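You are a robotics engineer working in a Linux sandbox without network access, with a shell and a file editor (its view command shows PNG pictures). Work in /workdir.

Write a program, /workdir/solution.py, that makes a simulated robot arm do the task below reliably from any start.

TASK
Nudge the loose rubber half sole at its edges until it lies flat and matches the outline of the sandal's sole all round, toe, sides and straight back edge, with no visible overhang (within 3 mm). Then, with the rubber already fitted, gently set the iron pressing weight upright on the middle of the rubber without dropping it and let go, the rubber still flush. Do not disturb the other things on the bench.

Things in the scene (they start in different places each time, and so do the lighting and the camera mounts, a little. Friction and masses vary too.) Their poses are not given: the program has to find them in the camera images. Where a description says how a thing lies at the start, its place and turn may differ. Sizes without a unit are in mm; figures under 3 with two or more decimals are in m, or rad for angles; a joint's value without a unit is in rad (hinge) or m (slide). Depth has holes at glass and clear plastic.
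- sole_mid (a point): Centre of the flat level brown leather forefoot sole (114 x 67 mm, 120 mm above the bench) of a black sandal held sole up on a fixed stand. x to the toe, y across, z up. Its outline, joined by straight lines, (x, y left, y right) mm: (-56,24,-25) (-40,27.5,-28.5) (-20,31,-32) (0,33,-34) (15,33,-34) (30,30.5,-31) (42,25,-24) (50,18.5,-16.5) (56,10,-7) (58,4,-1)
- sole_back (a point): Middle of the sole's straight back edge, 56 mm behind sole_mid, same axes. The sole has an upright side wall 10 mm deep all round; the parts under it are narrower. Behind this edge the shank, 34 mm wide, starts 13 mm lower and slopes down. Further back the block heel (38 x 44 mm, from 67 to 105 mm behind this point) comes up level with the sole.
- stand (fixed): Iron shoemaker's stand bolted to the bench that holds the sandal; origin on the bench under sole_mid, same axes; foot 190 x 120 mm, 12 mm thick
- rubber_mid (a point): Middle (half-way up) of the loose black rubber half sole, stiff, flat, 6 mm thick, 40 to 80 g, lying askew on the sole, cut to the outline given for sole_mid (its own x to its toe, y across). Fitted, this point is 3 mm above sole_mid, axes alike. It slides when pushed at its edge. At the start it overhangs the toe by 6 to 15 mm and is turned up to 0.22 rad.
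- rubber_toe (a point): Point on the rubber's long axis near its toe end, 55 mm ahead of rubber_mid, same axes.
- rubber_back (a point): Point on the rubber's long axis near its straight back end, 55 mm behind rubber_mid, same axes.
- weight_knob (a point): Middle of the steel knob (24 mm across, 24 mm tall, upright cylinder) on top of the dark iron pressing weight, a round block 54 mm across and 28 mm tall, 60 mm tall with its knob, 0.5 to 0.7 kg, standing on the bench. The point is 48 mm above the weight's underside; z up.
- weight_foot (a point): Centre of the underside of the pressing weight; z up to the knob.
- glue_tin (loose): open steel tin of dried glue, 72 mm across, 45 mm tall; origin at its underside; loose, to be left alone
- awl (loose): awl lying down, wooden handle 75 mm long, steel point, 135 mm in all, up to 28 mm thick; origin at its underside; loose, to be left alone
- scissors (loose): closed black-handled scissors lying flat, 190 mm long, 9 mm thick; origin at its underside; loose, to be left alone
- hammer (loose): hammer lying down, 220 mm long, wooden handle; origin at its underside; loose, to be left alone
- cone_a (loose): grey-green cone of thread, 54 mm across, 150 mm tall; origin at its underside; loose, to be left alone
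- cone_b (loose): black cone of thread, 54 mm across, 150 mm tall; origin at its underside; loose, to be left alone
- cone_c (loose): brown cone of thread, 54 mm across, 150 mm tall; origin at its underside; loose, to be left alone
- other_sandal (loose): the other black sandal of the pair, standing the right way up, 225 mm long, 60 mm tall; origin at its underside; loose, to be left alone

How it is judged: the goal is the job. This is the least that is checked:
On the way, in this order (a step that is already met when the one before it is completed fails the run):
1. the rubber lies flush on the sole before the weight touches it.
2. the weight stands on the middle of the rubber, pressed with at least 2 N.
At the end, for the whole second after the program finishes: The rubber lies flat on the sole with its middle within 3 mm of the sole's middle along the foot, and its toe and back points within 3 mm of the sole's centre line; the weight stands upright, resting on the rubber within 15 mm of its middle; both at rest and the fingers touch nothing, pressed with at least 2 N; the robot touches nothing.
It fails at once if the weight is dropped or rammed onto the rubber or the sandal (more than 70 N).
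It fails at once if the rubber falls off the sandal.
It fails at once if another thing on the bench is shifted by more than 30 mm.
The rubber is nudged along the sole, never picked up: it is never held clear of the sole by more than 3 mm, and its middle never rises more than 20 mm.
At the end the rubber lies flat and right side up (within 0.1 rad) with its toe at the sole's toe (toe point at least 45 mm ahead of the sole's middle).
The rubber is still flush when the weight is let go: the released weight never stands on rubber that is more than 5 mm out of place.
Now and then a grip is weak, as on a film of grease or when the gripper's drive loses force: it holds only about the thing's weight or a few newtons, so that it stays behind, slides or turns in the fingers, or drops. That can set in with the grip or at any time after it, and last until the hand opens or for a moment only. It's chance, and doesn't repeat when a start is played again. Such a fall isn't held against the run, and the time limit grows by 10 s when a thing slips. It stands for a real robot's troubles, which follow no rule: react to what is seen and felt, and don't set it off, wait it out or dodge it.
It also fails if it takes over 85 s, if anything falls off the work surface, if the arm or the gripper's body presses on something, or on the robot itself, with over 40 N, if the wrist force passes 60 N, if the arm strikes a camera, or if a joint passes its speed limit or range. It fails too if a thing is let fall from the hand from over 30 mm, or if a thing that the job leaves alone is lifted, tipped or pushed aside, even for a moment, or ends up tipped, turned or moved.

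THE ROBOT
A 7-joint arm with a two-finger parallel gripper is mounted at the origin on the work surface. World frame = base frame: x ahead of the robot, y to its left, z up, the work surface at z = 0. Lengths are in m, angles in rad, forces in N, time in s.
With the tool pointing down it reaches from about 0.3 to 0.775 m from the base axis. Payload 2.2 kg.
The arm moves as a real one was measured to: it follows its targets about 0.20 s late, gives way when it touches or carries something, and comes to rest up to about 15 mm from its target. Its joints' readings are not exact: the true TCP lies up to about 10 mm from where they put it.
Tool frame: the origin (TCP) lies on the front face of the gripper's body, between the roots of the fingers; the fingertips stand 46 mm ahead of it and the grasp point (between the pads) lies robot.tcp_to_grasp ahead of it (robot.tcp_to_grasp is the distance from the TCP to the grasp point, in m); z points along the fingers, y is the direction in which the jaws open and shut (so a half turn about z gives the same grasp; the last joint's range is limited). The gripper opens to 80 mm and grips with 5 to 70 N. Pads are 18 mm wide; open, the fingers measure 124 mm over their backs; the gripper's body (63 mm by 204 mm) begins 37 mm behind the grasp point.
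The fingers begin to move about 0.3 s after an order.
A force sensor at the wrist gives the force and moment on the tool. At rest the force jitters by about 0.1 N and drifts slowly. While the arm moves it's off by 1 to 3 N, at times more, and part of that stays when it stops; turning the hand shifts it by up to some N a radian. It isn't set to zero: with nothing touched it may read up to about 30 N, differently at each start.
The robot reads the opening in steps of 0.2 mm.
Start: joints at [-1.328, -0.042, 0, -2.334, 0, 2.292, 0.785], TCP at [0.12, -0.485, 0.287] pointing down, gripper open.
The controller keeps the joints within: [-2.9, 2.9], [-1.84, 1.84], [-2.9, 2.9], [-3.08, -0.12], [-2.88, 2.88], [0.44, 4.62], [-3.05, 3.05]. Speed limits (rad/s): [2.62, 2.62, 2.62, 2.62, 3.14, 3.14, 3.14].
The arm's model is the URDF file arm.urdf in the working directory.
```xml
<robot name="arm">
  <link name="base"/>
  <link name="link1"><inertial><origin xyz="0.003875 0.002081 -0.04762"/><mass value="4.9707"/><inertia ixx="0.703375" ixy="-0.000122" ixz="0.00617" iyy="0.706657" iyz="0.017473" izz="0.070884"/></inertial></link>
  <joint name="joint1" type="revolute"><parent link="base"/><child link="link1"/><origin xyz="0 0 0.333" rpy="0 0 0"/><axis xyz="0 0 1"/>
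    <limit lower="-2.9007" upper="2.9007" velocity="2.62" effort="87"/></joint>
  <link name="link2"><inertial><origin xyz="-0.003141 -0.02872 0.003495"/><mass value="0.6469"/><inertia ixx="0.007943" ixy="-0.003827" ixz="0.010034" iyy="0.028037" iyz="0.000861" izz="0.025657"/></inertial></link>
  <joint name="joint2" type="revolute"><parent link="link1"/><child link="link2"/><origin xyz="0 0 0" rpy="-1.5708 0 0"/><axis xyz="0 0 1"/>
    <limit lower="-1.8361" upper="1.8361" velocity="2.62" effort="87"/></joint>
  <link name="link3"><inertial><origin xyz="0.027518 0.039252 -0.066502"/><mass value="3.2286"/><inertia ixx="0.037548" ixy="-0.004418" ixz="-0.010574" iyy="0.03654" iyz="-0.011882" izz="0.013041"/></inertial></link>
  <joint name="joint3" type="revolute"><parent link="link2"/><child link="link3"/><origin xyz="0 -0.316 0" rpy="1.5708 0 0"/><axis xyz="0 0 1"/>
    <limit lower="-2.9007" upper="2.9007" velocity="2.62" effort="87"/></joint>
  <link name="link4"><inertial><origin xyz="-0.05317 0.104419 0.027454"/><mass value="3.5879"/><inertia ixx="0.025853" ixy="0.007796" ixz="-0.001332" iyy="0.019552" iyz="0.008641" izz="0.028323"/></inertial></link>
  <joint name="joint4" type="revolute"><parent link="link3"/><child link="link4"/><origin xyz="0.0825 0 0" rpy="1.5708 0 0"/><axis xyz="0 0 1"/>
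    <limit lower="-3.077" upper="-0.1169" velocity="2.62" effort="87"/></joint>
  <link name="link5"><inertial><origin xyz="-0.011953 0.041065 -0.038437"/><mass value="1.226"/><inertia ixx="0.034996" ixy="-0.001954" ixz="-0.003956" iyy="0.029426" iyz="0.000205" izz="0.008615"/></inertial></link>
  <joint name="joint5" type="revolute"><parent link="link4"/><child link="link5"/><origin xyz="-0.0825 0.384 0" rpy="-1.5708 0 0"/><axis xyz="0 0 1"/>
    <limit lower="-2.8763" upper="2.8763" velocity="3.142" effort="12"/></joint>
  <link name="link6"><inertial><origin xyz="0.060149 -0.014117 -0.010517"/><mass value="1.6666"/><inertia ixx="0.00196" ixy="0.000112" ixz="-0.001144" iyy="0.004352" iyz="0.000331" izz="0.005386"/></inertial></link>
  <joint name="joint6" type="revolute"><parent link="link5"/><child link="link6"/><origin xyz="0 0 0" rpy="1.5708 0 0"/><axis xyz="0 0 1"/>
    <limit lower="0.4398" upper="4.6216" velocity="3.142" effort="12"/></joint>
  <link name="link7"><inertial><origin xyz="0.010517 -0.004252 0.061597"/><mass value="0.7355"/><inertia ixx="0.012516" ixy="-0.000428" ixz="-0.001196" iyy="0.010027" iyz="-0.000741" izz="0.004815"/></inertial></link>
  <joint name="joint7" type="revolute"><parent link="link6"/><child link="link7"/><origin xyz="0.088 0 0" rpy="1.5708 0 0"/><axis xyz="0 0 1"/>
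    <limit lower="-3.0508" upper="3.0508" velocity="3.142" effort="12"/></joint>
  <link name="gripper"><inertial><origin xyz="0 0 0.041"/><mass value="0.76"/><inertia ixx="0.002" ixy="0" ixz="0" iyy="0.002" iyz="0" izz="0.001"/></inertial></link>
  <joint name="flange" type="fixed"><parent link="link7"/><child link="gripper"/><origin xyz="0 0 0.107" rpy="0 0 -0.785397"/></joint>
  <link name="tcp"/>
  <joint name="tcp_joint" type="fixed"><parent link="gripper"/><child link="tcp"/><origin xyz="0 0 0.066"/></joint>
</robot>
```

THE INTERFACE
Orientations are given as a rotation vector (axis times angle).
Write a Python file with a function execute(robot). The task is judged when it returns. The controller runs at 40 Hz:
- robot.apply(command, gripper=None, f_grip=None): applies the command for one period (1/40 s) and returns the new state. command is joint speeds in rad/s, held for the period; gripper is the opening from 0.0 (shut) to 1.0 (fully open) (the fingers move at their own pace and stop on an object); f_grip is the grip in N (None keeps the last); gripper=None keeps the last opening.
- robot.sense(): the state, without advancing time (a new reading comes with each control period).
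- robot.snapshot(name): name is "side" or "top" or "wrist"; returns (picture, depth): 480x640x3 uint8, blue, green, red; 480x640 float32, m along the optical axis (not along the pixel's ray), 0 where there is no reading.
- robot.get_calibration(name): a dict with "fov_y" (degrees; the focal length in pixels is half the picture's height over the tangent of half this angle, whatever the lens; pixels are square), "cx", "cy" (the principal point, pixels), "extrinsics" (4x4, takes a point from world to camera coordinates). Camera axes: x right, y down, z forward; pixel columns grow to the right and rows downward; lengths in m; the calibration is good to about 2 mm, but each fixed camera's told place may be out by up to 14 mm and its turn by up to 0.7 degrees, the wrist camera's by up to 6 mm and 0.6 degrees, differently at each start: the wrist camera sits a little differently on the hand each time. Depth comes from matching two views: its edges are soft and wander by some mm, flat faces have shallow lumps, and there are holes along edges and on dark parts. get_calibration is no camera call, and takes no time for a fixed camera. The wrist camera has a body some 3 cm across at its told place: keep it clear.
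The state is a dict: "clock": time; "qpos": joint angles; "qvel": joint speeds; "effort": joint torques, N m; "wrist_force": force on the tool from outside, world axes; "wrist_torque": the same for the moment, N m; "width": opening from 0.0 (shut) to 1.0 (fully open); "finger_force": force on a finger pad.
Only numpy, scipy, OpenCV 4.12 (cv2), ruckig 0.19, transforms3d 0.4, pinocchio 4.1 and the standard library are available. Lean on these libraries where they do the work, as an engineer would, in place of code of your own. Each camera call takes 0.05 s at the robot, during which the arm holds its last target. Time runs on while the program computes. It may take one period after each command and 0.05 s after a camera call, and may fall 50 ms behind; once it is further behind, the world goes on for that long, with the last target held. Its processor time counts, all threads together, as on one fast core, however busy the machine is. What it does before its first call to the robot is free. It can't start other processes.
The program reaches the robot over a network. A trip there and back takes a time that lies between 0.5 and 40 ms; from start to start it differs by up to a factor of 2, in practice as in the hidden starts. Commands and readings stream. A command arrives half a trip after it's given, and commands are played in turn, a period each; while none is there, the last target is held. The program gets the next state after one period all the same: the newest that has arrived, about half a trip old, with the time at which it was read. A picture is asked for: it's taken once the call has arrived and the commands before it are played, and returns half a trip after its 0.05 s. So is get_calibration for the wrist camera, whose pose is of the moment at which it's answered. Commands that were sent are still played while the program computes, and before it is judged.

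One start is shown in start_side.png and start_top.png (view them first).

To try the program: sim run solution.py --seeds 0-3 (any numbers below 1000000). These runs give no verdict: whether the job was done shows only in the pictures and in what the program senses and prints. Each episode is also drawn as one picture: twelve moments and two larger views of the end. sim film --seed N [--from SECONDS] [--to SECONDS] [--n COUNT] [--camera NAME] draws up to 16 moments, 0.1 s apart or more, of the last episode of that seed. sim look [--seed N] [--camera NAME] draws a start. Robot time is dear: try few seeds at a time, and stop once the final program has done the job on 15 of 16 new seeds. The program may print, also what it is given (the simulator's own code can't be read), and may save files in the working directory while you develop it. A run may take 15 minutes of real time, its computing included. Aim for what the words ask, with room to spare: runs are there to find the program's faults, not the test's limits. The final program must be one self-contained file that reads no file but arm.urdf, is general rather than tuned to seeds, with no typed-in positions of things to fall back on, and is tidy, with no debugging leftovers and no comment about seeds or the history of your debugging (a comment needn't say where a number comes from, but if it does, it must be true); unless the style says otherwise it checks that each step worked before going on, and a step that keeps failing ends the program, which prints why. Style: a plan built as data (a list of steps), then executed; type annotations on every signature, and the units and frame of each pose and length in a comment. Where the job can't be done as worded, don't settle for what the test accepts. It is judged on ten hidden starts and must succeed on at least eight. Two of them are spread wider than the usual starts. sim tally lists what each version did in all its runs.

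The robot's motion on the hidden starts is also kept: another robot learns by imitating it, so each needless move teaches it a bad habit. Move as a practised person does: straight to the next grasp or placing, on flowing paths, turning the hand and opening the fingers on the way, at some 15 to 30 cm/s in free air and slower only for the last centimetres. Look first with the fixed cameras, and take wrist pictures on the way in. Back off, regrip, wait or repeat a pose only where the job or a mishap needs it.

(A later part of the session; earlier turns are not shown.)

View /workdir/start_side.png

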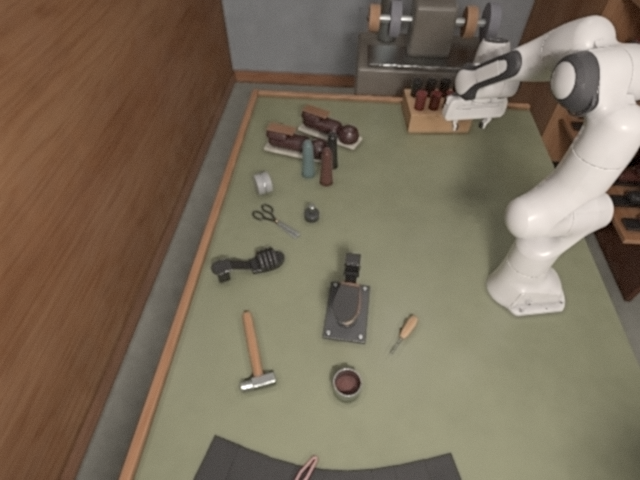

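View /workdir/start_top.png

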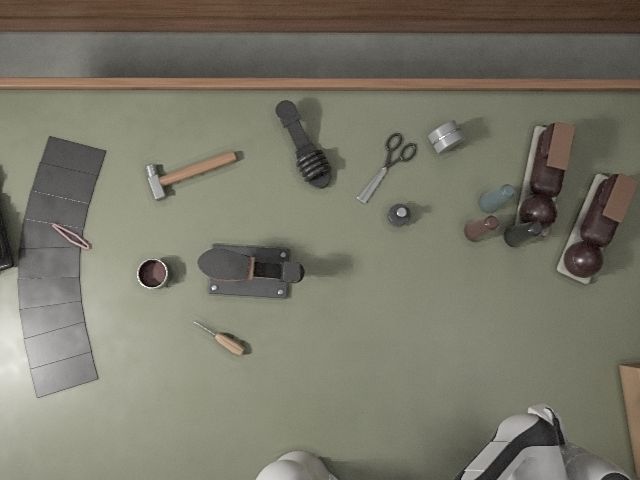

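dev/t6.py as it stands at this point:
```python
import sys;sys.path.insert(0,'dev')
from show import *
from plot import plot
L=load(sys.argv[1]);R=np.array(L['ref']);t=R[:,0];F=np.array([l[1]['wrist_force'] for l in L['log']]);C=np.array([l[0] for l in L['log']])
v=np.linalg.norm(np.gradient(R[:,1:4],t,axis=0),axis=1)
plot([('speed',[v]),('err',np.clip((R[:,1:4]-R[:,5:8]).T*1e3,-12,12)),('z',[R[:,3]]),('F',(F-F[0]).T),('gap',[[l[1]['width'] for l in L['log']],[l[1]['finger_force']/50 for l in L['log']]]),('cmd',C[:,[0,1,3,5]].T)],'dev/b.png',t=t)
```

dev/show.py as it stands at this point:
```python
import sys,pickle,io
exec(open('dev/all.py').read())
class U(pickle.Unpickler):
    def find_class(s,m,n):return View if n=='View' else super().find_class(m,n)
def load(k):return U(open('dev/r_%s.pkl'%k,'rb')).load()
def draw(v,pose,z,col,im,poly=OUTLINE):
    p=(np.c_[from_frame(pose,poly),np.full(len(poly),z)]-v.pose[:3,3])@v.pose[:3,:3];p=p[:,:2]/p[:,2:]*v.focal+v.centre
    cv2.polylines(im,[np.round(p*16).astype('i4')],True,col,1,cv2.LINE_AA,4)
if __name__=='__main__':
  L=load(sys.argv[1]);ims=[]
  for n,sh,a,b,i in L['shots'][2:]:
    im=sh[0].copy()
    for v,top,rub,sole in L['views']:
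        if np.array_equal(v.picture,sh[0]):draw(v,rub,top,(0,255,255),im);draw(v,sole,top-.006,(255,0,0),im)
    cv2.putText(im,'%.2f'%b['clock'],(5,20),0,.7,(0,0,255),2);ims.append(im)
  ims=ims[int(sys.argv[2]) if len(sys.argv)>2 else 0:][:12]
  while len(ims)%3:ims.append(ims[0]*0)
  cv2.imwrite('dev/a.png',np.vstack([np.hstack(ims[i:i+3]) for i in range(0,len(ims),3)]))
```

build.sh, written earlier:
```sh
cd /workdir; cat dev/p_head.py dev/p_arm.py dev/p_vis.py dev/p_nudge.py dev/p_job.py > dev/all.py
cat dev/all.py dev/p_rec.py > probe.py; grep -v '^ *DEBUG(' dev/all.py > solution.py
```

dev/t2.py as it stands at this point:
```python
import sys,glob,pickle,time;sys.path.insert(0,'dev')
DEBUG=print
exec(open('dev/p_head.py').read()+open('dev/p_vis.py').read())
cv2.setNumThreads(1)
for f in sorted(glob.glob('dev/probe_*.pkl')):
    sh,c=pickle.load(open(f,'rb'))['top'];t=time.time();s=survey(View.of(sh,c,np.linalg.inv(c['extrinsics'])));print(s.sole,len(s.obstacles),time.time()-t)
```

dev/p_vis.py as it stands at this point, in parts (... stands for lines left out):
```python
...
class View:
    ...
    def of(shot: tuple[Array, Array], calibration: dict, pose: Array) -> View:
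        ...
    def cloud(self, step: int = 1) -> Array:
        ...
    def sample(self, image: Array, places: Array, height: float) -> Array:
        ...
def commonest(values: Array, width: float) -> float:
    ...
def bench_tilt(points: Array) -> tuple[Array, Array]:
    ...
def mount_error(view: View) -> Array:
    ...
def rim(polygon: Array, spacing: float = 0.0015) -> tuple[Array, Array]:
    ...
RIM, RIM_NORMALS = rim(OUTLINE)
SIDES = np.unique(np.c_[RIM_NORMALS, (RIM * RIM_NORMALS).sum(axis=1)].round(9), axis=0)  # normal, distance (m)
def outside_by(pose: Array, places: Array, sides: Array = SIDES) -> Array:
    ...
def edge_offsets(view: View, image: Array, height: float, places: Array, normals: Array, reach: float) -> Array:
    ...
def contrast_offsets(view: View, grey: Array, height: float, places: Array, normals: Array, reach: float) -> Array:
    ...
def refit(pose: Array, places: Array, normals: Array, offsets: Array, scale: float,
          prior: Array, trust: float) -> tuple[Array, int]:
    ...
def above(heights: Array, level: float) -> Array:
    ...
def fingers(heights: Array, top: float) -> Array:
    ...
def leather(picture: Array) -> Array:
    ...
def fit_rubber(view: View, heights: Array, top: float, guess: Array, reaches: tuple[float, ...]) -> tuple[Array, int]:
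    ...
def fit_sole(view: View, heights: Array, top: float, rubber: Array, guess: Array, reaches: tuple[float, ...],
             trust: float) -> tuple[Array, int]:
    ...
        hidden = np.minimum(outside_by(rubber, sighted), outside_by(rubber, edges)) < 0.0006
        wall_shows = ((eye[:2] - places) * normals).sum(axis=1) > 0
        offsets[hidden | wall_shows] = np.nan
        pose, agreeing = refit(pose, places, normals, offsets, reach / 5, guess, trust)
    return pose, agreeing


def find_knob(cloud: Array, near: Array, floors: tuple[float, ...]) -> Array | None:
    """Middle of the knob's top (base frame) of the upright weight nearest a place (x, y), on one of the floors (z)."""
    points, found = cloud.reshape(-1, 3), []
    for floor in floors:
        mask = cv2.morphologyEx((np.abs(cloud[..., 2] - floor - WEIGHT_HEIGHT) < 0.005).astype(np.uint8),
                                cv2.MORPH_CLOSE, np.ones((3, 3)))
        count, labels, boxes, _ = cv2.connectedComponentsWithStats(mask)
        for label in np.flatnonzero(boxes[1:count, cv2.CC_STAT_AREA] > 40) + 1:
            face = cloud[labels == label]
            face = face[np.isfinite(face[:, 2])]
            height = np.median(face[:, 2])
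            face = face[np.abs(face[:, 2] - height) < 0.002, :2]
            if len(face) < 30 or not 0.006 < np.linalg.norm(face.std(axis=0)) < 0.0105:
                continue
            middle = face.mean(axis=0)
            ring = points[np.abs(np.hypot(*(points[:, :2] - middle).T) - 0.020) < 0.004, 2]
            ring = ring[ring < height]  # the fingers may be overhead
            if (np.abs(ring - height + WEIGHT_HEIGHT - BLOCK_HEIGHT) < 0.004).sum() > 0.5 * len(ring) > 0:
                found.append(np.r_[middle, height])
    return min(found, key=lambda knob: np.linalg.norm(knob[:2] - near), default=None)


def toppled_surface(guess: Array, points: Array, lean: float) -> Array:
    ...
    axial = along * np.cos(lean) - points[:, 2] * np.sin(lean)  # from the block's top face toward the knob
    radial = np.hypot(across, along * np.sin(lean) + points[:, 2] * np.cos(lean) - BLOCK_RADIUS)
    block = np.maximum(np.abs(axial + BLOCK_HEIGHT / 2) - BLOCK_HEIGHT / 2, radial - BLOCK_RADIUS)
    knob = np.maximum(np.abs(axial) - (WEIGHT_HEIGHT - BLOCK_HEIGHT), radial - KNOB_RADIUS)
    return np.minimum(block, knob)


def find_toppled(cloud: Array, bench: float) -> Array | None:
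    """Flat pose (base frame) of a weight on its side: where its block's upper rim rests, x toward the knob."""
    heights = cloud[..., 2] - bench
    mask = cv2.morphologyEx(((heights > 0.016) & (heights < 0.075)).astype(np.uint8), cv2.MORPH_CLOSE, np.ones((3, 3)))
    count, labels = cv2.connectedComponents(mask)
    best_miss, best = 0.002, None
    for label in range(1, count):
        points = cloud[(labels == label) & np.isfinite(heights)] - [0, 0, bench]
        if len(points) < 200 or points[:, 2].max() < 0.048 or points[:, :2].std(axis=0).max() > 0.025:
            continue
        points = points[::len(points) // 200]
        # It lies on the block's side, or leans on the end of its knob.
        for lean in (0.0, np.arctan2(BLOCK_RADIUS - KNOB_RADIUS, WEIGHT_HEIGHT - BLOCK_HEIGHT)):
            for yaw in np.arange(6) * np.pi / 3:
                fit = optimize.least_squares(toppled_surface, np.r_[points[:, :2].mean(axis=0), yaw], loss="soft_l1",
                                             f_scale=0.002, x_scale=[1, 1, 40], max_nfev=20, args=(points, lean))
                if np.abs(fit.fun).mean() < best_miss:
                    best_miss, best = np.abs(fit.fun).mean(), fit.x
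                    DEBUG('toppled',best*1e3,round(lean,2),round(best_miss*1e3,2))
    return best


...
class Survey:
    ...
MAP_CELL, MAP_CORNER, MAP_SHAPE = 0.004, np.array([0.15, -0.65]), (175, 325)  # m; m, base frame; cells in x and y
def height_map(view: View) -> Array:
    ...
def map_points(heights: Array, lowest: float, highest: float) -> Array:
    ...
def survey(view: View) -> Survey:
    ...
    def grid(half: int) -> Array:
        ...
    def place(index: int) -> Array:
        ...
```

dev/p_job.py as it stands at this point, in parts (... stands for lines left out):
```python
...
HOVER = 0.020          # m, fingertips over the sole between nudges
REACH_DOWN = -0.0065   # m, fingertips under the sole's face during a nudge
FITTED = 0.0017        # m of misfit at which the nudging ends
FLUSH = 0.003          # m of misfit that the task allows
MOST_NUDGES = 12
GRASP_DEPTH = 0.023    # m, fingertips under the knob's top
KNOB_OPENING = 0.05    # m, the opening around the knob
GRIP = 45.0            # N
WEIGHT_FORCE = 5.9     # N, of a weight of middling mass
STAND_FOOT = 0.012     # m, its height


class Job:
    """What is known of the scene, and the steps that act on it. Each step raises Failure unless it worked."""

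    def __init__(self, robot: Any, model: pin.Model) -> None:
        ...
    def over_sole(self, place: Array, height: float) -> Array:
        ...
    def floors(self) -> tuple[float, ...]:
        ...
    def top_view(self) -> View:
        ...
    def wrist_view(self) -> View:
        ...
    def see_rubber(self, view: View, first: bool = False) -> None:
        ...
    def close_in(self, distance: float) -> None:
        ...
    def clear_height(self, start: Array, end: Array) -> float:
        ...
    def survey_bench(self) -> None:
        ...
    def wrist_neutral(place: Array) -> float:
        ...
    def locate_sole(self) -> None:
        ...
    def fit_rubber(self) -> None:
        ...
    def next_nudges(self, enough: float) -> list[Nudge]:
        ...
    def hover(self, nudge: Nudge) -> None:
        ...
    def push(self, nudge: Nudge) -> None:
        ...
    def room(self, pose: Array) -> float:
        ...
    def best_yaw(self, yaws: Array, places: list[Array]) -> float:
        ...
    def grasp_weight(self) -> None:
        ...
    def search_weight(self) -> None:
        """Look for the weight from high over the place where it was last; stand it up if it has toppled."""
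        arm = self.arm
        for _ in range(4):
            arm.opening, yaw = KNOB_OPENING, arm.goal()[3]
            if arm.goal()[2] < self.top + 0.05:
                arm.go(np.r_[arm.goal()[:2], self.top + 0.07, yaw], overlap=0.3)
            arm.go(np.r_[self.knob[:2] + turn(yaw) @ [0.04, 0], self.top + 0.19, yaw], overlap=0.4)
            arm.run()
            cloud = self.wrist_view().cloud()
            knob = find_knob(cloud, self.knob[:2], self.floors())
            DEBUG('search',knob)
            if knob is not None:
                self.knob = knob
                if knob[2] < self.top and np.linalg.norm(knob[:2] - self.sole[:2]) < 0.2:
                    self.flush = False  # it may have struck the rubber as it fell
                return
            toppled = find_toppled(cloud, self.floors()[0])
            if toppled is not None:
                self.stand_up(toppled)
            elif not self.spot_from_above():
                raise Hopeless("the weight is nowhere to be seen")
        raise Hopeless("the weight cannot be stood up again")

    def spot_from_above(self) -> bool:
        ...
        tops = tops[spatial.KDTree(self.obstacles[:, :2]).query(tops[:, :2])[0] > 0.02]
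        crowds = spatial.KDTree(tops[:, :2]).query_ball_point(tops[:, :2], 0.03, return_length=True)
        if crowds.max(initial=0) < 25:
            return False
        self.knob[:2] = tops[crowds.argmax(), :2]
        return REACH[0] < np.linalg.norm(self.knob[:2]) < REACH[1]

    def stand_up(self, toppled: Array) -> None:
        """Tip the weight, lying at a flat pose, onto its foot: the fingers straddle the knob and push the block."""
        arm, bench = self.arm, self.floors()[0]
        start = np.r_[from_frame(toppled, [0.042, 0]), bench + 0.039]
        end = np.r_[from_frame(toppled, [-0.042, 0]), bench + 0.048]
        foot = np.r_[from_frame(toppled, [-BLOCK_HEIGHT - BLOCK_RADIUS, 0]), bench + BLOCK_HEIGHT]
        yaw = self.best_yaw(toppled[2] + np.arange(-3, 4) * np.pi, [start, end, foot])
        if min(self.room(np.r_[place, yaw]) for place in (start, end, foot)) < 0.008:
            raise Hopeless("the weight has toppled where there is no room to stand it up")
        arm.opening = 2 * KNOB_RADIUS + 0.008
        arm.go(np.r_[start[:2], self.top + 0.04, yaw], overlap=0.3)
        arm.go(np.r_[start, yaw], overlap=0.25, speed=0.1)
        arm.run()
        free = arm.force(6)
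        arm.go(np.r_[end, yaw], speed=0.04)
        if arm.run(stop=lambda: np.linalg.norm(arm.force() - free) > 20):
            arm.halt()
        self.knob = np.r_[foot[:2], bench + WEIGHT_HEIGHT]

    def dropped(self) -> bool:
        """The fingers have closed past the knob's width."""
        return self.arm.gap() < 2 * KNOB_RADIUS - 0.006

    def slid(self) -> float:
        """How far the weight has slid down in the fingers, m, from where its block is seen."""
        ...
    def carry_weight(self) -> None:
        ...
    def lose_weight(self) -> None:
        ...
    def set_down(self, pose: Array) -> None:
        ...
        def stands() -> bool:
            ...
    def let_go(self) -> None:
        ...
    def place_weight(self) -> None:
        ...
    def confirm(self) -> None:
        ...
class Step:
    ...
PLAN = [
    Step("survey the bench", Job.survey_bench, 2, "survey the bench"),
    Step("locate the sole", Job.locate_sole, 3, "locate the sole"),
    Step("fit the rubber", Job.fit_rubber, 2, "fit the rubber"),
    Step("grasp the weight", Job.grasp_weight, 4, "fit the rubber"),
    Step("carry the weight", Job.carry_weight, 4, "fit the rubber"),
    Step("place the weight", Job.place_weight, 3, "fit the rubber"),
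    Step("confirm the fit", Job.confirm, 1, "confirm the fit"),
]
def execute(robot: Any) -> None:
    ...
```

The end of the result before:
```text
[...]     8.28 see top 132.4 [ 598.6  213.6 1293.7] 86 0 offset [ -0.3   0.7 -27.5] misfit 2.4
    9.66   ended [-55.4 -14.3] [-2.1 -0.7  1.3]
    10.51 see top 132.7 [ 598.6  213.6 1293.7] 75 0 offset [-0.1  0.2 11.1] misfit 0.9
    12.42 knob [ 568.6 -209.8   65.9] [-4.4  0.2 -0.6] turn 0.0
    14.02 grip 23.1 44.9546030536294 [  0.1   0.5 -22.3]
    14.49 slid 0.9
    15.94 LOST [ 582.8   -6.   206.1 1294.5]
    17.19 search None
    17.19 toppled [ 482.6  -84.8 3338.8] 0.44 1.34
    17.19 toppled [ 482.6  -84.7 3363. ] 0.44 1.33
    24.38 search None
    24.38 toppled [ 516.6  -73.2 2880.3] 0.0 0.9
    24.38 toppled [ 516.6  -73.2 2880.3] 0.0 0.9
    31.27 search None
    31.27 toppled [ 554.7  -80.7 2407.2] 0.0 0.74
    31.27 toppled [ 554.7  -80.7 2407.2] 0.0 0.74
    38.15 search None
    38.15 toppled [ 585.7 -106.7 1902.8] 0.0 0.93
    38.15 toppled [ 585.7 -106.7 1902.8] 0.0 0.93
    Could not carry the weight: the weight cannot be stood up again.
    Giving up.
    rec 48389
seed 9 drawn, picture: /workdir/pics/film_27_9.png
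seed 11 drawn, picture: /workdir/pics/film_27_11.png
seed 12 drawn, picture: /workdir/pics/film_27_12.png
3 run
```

```bash
cd /workdir; sim film --seed 12 --from 26.6 --to 29.6 --n 12 --camera wrist; python3 dev/t6.py 48389
```

View /workdir/pics/part_2_12.png

View /workdir/dev/b.png

```text
picture: /workdir/pics/part_2_12.png
```

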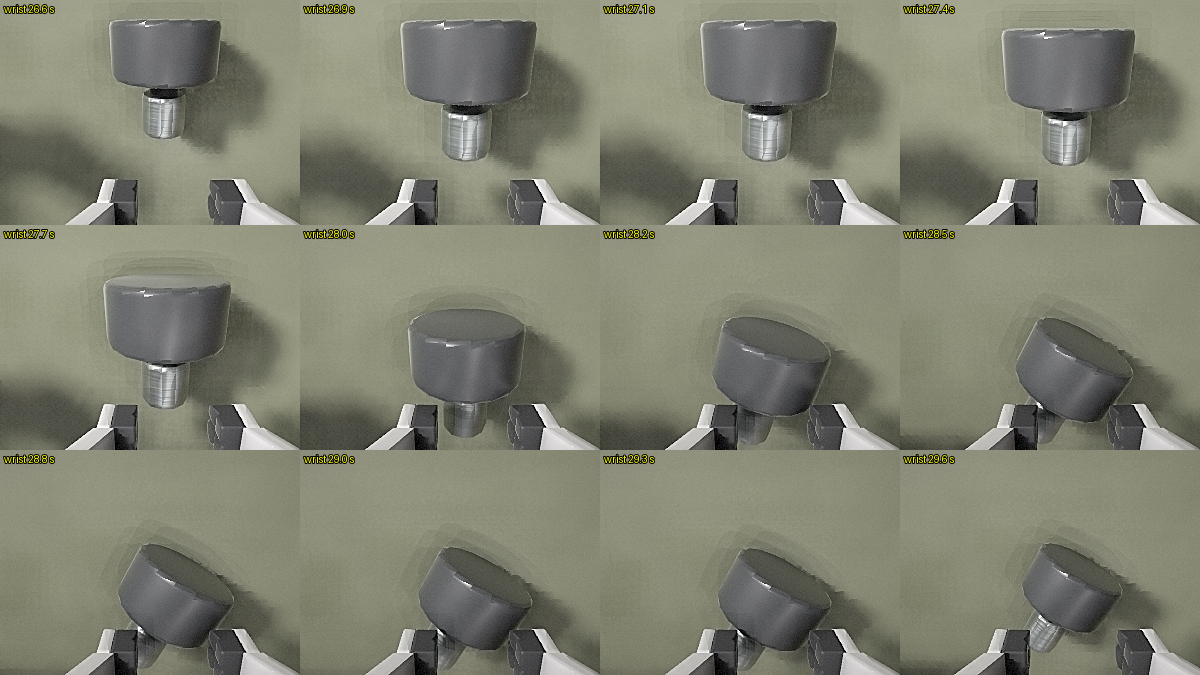

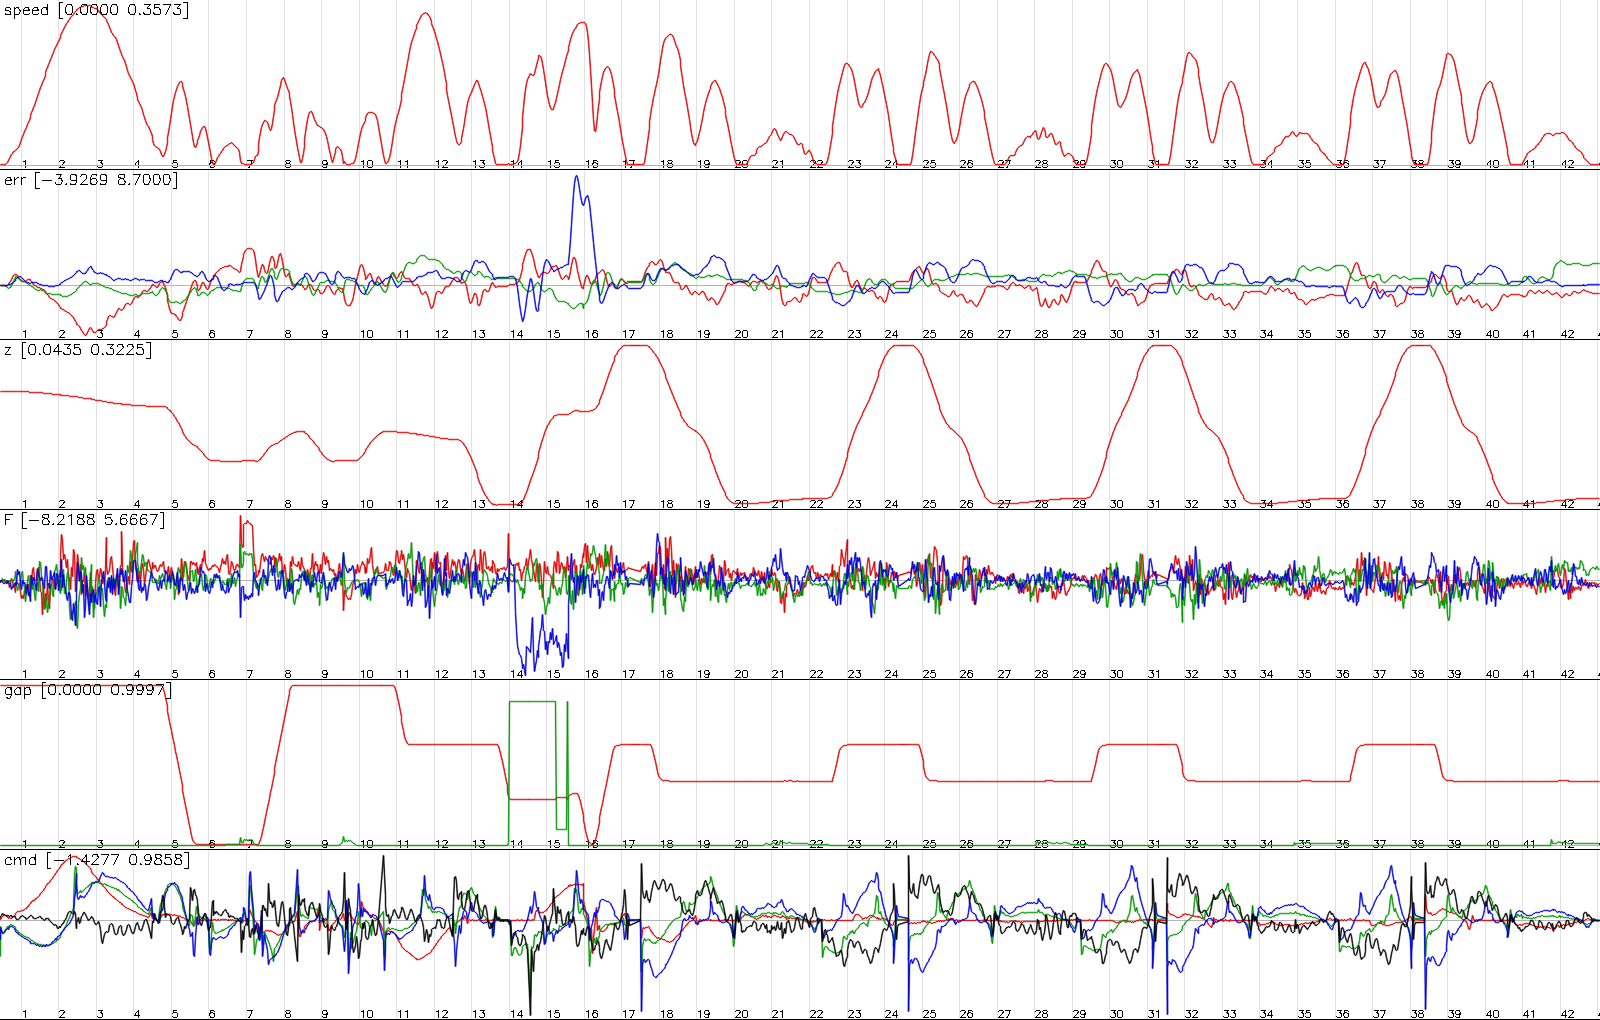

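```bash
cd /workdir; python3 - <<'E'
def R(a,b):
    global s
    assert a in s,a
    s=s.replace(a,b)
s=open('dev/p_vis.py').read()
R('''-> Array | None:
    """Flat pose (base frame) of a weight on its side: where its block's upper rim rests, x toward the knob."""''','''-> tuple[Array, float] | None:
    """A weight on its side: its flat pose (base frame) and its axis's lean, down toward the knob (rad).

    The pose's origin is where the rim of the block's top face rests; x points to the knob.
    """''')
R("np.abs(fit.fun).mean(), fit.x","np.abs(fit.fun).mean(), (fit.x, lean)");R("best*1e3","best[0]*1e3")
open('dev/p_vis.py','w').write(s)
s=open('dev/p_job.py').read()
R("self.stand_up(toppled)","self.stand_up(*toppled)")
a=s.index("    def stand_up");b=s.index("    def dropped")
s=s[:a]+'''    def stand_up(self, toppled: Array, lean: float) -> None:
        """Swing a toppled weight (see find_toppled) up by its knob, held lightly enough to turn in the fingers."""
        arm, bench = self.arm, self.floors()[0]
        # Along the knob and over the bench: the place held, and the fingertips' depth under it.
        along, height = turn(-lean) @ [0.024, BLOCK_RADIUS]
        depth = 0.005 if lean else 0.008
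        start = np.r_[from_frame(toppled, [along, 0]), bench + height - depth]
        end = np.r_[from_frame(toppled, [-BLOCK_HEIGHT - 0.012, 0]), bench + 0.056 - depth]
        foot = np.r_[from_frame(toppled, [-BLOCK_HEIGHT - BLOCK_RADIUS, 0]), bench + BLOCK_HEIGHT]
        yaw = self.best_yaw(toppled[2] + np.arange(-3, 4) * np.pi, [start, end, foot])
        if min(self.room(np.r_[place, yaw]) for place in (start, end, foot)) < 0.008:
            raise Hopeless("the weight has toppled where there is no room to stand it up")
        arm.go(np.r_[start[:2], self.top + 0.04, yaw], overlap=0.3)
        arm.go(np.r_[start, yaw], overlap=0.25, speed=0.09)
        arm.run(arm.end() - 0.2)
        arm.opening, arm.grip = 0.0, LIGHT_GRIP
        if arm.wait(lambda: arm.state["finger_force"] > 0.7 * LIGHT_GRIP, 1.5) and not self.dropped():
            arm.load = WEIGHT_FORCE / 2
            arm.go(np.r_[start[:2], end[2], yaw], least=1.0)
            arm.go(np.r_[end, yaw], overlap=0.9, least=1.5)
            arm.run()
            self.knob = np.r_[foot[:2], bench + WEIGHT_HEIGHT]
        self.let_go()

'''+s[b:]
R("GRIP = 45.0            # N\n","GRIP = 45.0            # N\nLIGHT_GRIP = 7.0       # N, under which the knob can turn in the fingers\n")
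R('''        for _ in range(4):
            arm.opening, yaw''','''        for attempt in range(4):
            arm.opening, yaw''')
R('''self.top + 0.19, yaw]''','''self.top + (0.08 if attempt else 0.19), yaw]''')
R("turn(yaw) @ [0.04, 0]","turn(yaw) @ [0.03, 0]")
R('''            if arm.goal()[2] < self.top + 0.05:
                arm.go(np.r_[arm.goal()[:2], self.top + 0.07, yaw], overlap=0.3)''','''            if arm.goal()[2] < self.top + 0.05:
                arm.go(np.r_[arm.goal()[:2], self.top + 0.07, yaw], overlap=0.5)''')
open('dev/p_job.py','w').write(s)
E
sh dev/build.sh
mk(){ (cat probe.py; echo "T0,T1,GG,FF=$2"; cat dev/inj.py) > $1; }
mk inj_b.py "1.2,1.5,.32,5"
sim run inj_b.py --seeds 11-13 | grep -v -e plan -e push -e predicted
```

```text
seed 11: ran (36.13 s, 0.77 s of it while the program computed)
  peaks (forces smoothed over 0.04 s; joint_speed as a share of its limit): {'wrist_N': 8.73, 'joint_speed': 0.46}
  printed:
    0.00 weight [ 502. -390.] 0.05 1.0
    4.05 see top 131.5 [ 511.1  168.1 1194.7] 85 73 offset [   8.1    6.4 -170.9] misfit 20.1
    5.03 see top 131.4 [ 511.3  168.3 1193.4] 66 75 offset [   7.9    6.4 -162.6] misfit 19.4
    6.28   ended [-24.7  -9.1] [-0.5  1.2 -0.1]
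    8.55   ended [66.3  1.1] [ 1.5  1.  -1.5]
    9.80 see top 131.4 [ 511.6  167.2 1190.6] 73 9 offset [-1.2 -1.1  3.4] misfit 1.8
    11.12   ended [-42.7  11.7] [ 0.2 -1.3 -1.3]
    11.90 see top 131.8 [ 511.6  167.2 1190.6] 116 0 offset [ 0.8  0.2 -3. ] misfit 1.0
    14.43 knob [ 509.3 -392.6   65.9] [-6.8 -6.7  0.4] turn 0.7
    16.03 grip 23.0 45.05031154258177 [  0.1   0.7 -22.4]
    16.51 slid 0.9
    17.96 LOST [ 511.3 -244.2  206.6 1891.4]
    19.21 search None
    19.21 toppled [ 419.4 -299.6 3378.2] 0.44 1.2
    19.21 toppled [ 419.4 -299.6 3378.6] 0.44 1.2
    27.02 search [ 0.5 -0.3  0.1]
    Could not carry the weight: the weight slipped out of the fingers.
    27.82 knob [ 456.6 -290.6   65.2] [ 0.2  0.8 -0.3] turn -0.95
    29.22 grip 23.1 45.0123118981719 [  0.1   0.2 -22.5]
    29.69 slid 0.4
    33.37 touch [-0.2 -0.5  0.5  0.3] 4.3 23.0
    34.69 see top 131.7 [ 511.6  167.2 1190.6] 80 0 offset [  0.    0.2 -19.1] misfit 1.3
    34.69 astray 0.2
    Done: the weight stands on the rubber, which is flush within 1.3 mm.
    rec 32890
seed 12: ran (32.83 s, 0.6 s of it while the program computed)
  peaks (forces smoothed over 0.04 s; joint_speed as a share of its limit): {'wrist_N': 7.2, 'joint_speed': 0.37}
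  printed:
    0.00 weight [ 558. -210.] 0.06 0.99
    4.27 see top 132.6 [ 598.6  214.  1294.7] 83 55 offset [   9.4   -3.9 -154.3] misfit 16.9
    6.89   ended [66.6  0.4] [ 3.6  1.4 -0.6]
    8.14 see top 132.4 [ 598.5  213.7 1294.7] 87 0 offset [ -0.4   0.7 -27.7] misfit 2.5
    9.52   ended [-55.3 -14.2] [-2.1 -0.4  1.4]
    10.37 see top 132.8 [ 598.5  213.7 1294.7] 80 0 offset [-0.1  0.2  8.2] misfit 0.7
    12.28 knob [ 569.  -210.    65.9] [-4.   0.  -0.6] turn 0.0
    13.88 grip 23.1 44.93067171424627 [  0.1   0.5 -22.3]
    14.35 slid 0.8
    15.80 LOST [ 583.    -6.4  206.2 1295.4]
    17.07 search None
    17.07 toppled [ 480.   -86.4 3357.6] 0.44 1.24
    17.07 toppled [ 480.   -86.4 3357.6] 0.44 1.24
    24.68 search [ 0.5 -0.1  0.1]
    Could not carry the weight: the weight slipped out of the fingers.
    25.48 knob [518.  -78.7  65.4] [-0.1  0.9 -0.6] turn -1.08
    26.88 grip 23.0 45.0419950671494 [  0.   -0.2 -22.6]
    27.35 slid 0.3
    30.10 touch [ 0.1 -0.5  0.5  0.1] 3.9 23.0
    31.43 see top 132.8 [ 598.5  213.7 1294.7] 92 0 offset [-0.9 -0.4  9.3] misfit 1.4
    31.43 astray 0.5
    Done: the weight stands on the rubber, which is flush within 1.4 mm.
    rec 48389
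seed 13: ran (24.23 s, 0.45 s of it while the program computed)
  peaks (forces smoothed over 0.04 s; joint_speed as a share of its limit): {'wrist_N': 7.85, 'joint_speed': 0.36}
  printed:
    0.00 weight [ 450. -222.] 0.03 1.0
    4.12 see top 132.3 [ 581.4  161.1 1377.7] 104 76 offset [   7.9    6.6 -220.6] misfit 23.1
    5.14 see top 132.2 [ 581.4  161.3 1376.3] 116 79 offset [   8.1    6.8 -219.7] misfit 23.3
    6.52   ended [-43.  -11.9] [-2.   0.2  0.9]
    9.02   ended [66.6  2. ] [-0.6  0.6 -1.1]
    10.27 see top 132.2 [ 581.3  161.  1376.3] 100 0 offset [-0.4 -0.4 55.6] misfit 3.9
    11.57   ended [-43.6  11. ] [ 2.2 -0.4 -2.9]
    12.68 see top 132.3 [ 581.7  161.2 1375.1] 69 9 offset [-0.7  0.3 20.1] misfit 1.7
    13.40 see top 132.2 [ 581.7  161.2 1375.1] 81 0 offset [-0.6  0.9 26.2] misfit 2.5
    14.97   ended [ 33.2 -10.2] [-1.8  0.1  1.1]
    16.05 see top 132.2 [ 581.7  161.2 1375.1] 107 0 offset [-0.2 -0.3 -7.5] misfit 0.7
    17.85 knob [ 456.3 -227.9   65.1] [ 5.8 -6.  -1.2] turn 0.0
    19.48 grip 23.1 44.995318204164505 [  0.2   0.4 -22.5]
    19.95 slid 0.6
    21.40 LOST [ 521.2  -27.   205.9 1376. ]
    22.68 search None
    22.68 toppled [ 419.7  -51.4 3381. ] 0.44 1.19
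    22.68 toppled [ 419.7  -51.3 3382.1] 0.44 1.19
    Could not carry the weight: the weight has toppled where there is no room to stand it up.
    Giving up.
    rec 30807
seed 11 drawn, picture: /workdir/pics/film_30_11.png
seed 12 drawn, picture: /workdir/pics/film_30_12.png
seed 13 drawn, picture: /workdir/pics/film_30_13.png
3 run
```

```bash
cd /workdir; python3 - <<'E'
import sys,glob;sys.path.insert(0,'dev')
from show import *
np.set_printoptions(precision=1,suppress=True)
for f in glob.glob('dev/r_*'):
  L=load(f[6:11]);print(f,[(round(b['clock']-a['clock'],3),round(L['log'][i][1]['clock']-b['clock'],3)) for n,sh,a,b,i in L['shots'][2:7] if i<len(L['log'])])
for k in('30807','32890'):
  for n in load(k)['notes'][:26]:print(*n)
E
python3 dev/show.py 30807
```

View /workdir/dev/a.png

```text
dev/r_48389.pkl [(0.05, 0.025), (0.05, 0.025), (0.058, 0.075), (0.05, 0.025), (0.05, 0.025)]
dev/r_30807.pkl [(0.05, 0.025), (0.05, 0.025), (0.058, 0.025), (0.05, 0.025), (0.05, 0.025)]
dev/r_63678.pkl [(0.05, 0.025), (0.05, 0.025), (0.05, 0.025), (0.05, 0.025), (0.058, 0.025)]
dev/r_69703.pkl [(0.05, 0.025), (0.05, 0.025), (0.05, 0.025), (0.05, 0.025), (0.05, 0.025)]
dev/r_43637.pkl [(0.05, 0.025), (0.05, 0.025), (0.05, 0.025), (0.05, 0.025), (0.05, 0.025)]
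dev/r_29949.pkl [(0.05, 0.025), (0.05, 0.025), (0.05, 0.025), (0.05, 0.025), (0.05, 0.025)]
dev/r_39042.pkl [(0.05, 0.025), (0.05, 0.025), (0.058, 0.025), (0.05, 0.025), (0.05, 0.025)]
dev/r_83267.pkl [(0.05, 0.025), (0.05, 0.025), (0.058, 0.025), (0.05, 0.025), (0.05, 0.025)]
dev/r_52893.pkl [(0.05, 0.025), (0.05, 0.025), (0.05, 0.025), (0.058, 0.025), (0.05, 0.025)]
dev/r_32890.pkl [(0.05, 0.025), (0.05, 0.025), (0.05, 0.025), (0.058, 0.025), (0.05, 0.025)]
dev/r_19779.pkl [(0.05, 0.025), (0.05, 0.025), (0.05, 0.025), (0.05, 0.025), (0.058, 0.025)]
dev/r_52187.pkl [(0.05, 0.025), (0.05, 0.025), (0.058, 0.075), (0.05, 0.025), (0.05, 0.025)]
dev/r_50325.pkl [(0.05, 0.025), (0.05, 0.025), (0.05, 0.025), (0.058, 0.025), (0.05, 0.025)]
dev/r_73435.pkl [(0.05, 0.025), (0.05, 0.025), (0.05, 0.025), (0.05, 0.075), (0.05, 0.025)]
weight [ 450. -222.] 0.03 1.0
see top 132.3 [ 581.4  161.1 1377.7] 104 76 offset [   7.9    6.6 -220.6] misfit 23.1
plan [(-34, 28, [-0.6, -1.1], 1.0), (58, 1, [-1.0, -0.2], 1.0)]
see top 132.2 [ 581.4  161.3 1376.3] 116 79 offset [   8.1    6.8 -219.7] misfit 23.3
plan [(-34, 28, [-0.3, -1.1], 1.0), (58, 1, [-1.0, 0.2], 1.0), (23, 31, [0.6, -1.1], 1.0)]
push [-34.   28.6] from [-38.    5.7] at [-38.5   6. ] to [-43.5 -13.6]
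  ended [-43.  -11.9] [-2.   0.2  0.9]
  predicted [ 10.5   0.3 -20.4]
plan [(58, 1, [-1.0, 0.2], 1.0), (23, 31, [0.6, -1.1], 1.0)]
push [58.   1.5] from [82.6 -1.3] at [81.8 -1.3] to [65.5  2.6]
  ended [66.6  2. ] [-0.6  0.6 -1.1]
  predicted [-0.   0.6 15.7]
see top 132.2 [ 581.3  161.  1376.3] 100 0 offset [-0.4 -0.4 55.6] misfit 3.9
plan [(-34, -29, [-0.3, 1.1], 1.0), (23, 31, [0.6, -1.1], 1.0)]
push [-34.  -29.6] from [-40.9   3.5] at [-40.9   4. ] to [-43.5  12.6]
  ended [-43.6  11. ] [ 2.2 -0.4 -2.9]
  predicted [-0.1  0.8 25.3]
plan [(23, 31, [0.6, -1.1], 1.0)]
see top 132.3 [ 581.7  161.2 1375.1] 69 9 offset [-0.7  0.3 20.1] misfit 1.7
see top 132.2 [ 581.7  161.2 1375.1] 81 0 offset [-0.6  0.9 26.2] misfit 2.5
plan [(23, 31, [1.1, -1.2], 1.0)]
push [23.  31.7] from [25.  -1.1] at [24.5 -1.4] to [ 33.6 -10.6]
  ended [ 33.2 -10.2] [-1.8  0.1  1.1]
  predicted [-0.2  0.1 -5.4]
see top 132.2 [ 581.7  161.2 1375.1] 107 0 offset [-0.2 -0.3 -7.5] misfit 0.7
knob [ 456.3 -227.9   65.1] [ 5.8 -6.  -1.2] turn 0.0
weight [ 502. -390.] 0.05 1.0
see top 131.5 [ 511.1  168.1 1194.7] 85 73 offset [   8.1    6.4 -170.9] misfit 20.1
plan [(-16, 31, [-0.7, -1.1], 1.0), (58, 1, [-1.0, 0.0], 1.0)]
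see top 131.4 [ 511.3  168.3 1193.4] 66 75 offset [   7.9    6.4 -162.6] misfit 19.4
plan [(-16, 31, [-0.7, -1.1], 1.0), (58, 1, [-1.0, 0.0], 1.0)]
push [-16.   31.4] from [-17.    3.3] at [-17.    3.8] to [-26.  -10.7]
  ended [-24.7  -9.1] [-0.5  1.2 -0.1]
  predicted [ 7.   0.3 -4.2]
plan [(58, 1, [-1.0, 0.0], 1.0)]
push [58.   1.5] from [79.1  1.5] at [78.4  1.4] to [65.5  1.5]
  ended [66.3  1.1] [ 1.5  1.  -1.5]
  predicted [-0.   0.1 -2. ]
see top 131.4 [ 511.6  167.2 1190.6] 73 9 offset [-1.2 -1.1  3.4] misfit 1.8
plan [(-34, -29, [0.4, 0.9], 1.0)]
push [-34.  -29.6] from [-45.8   4.3] at [-45.8   4.8] to [-42.4  12.4]
  ended [-42.7  11.7] [ 0.2 -1.3 -1.3]
  predicted [-0.4 -0.1 -6. ]
see top 131.8 [ 511.6  167.2 1190.6] 116 0 offset [ 0.8  0.2 -3. ] misfit 1.0
knob [ 509.3 -392.6   65.9] [-6.8 -6.7  0.4] turn 0.7
grip 23.0 45.05031154258177 [  0.1   0.7 -22.4]
slid 0.9
LOST [ 511.3 -244.2  206.6 1891.4]
search None
toppled [ 419.4 -299.6 3378.2] 0.44 1.2
toppled [ 419.4 -299.6 3378.6] 0.44 1.2
search [ 0.5 -0.3  0.1]
```

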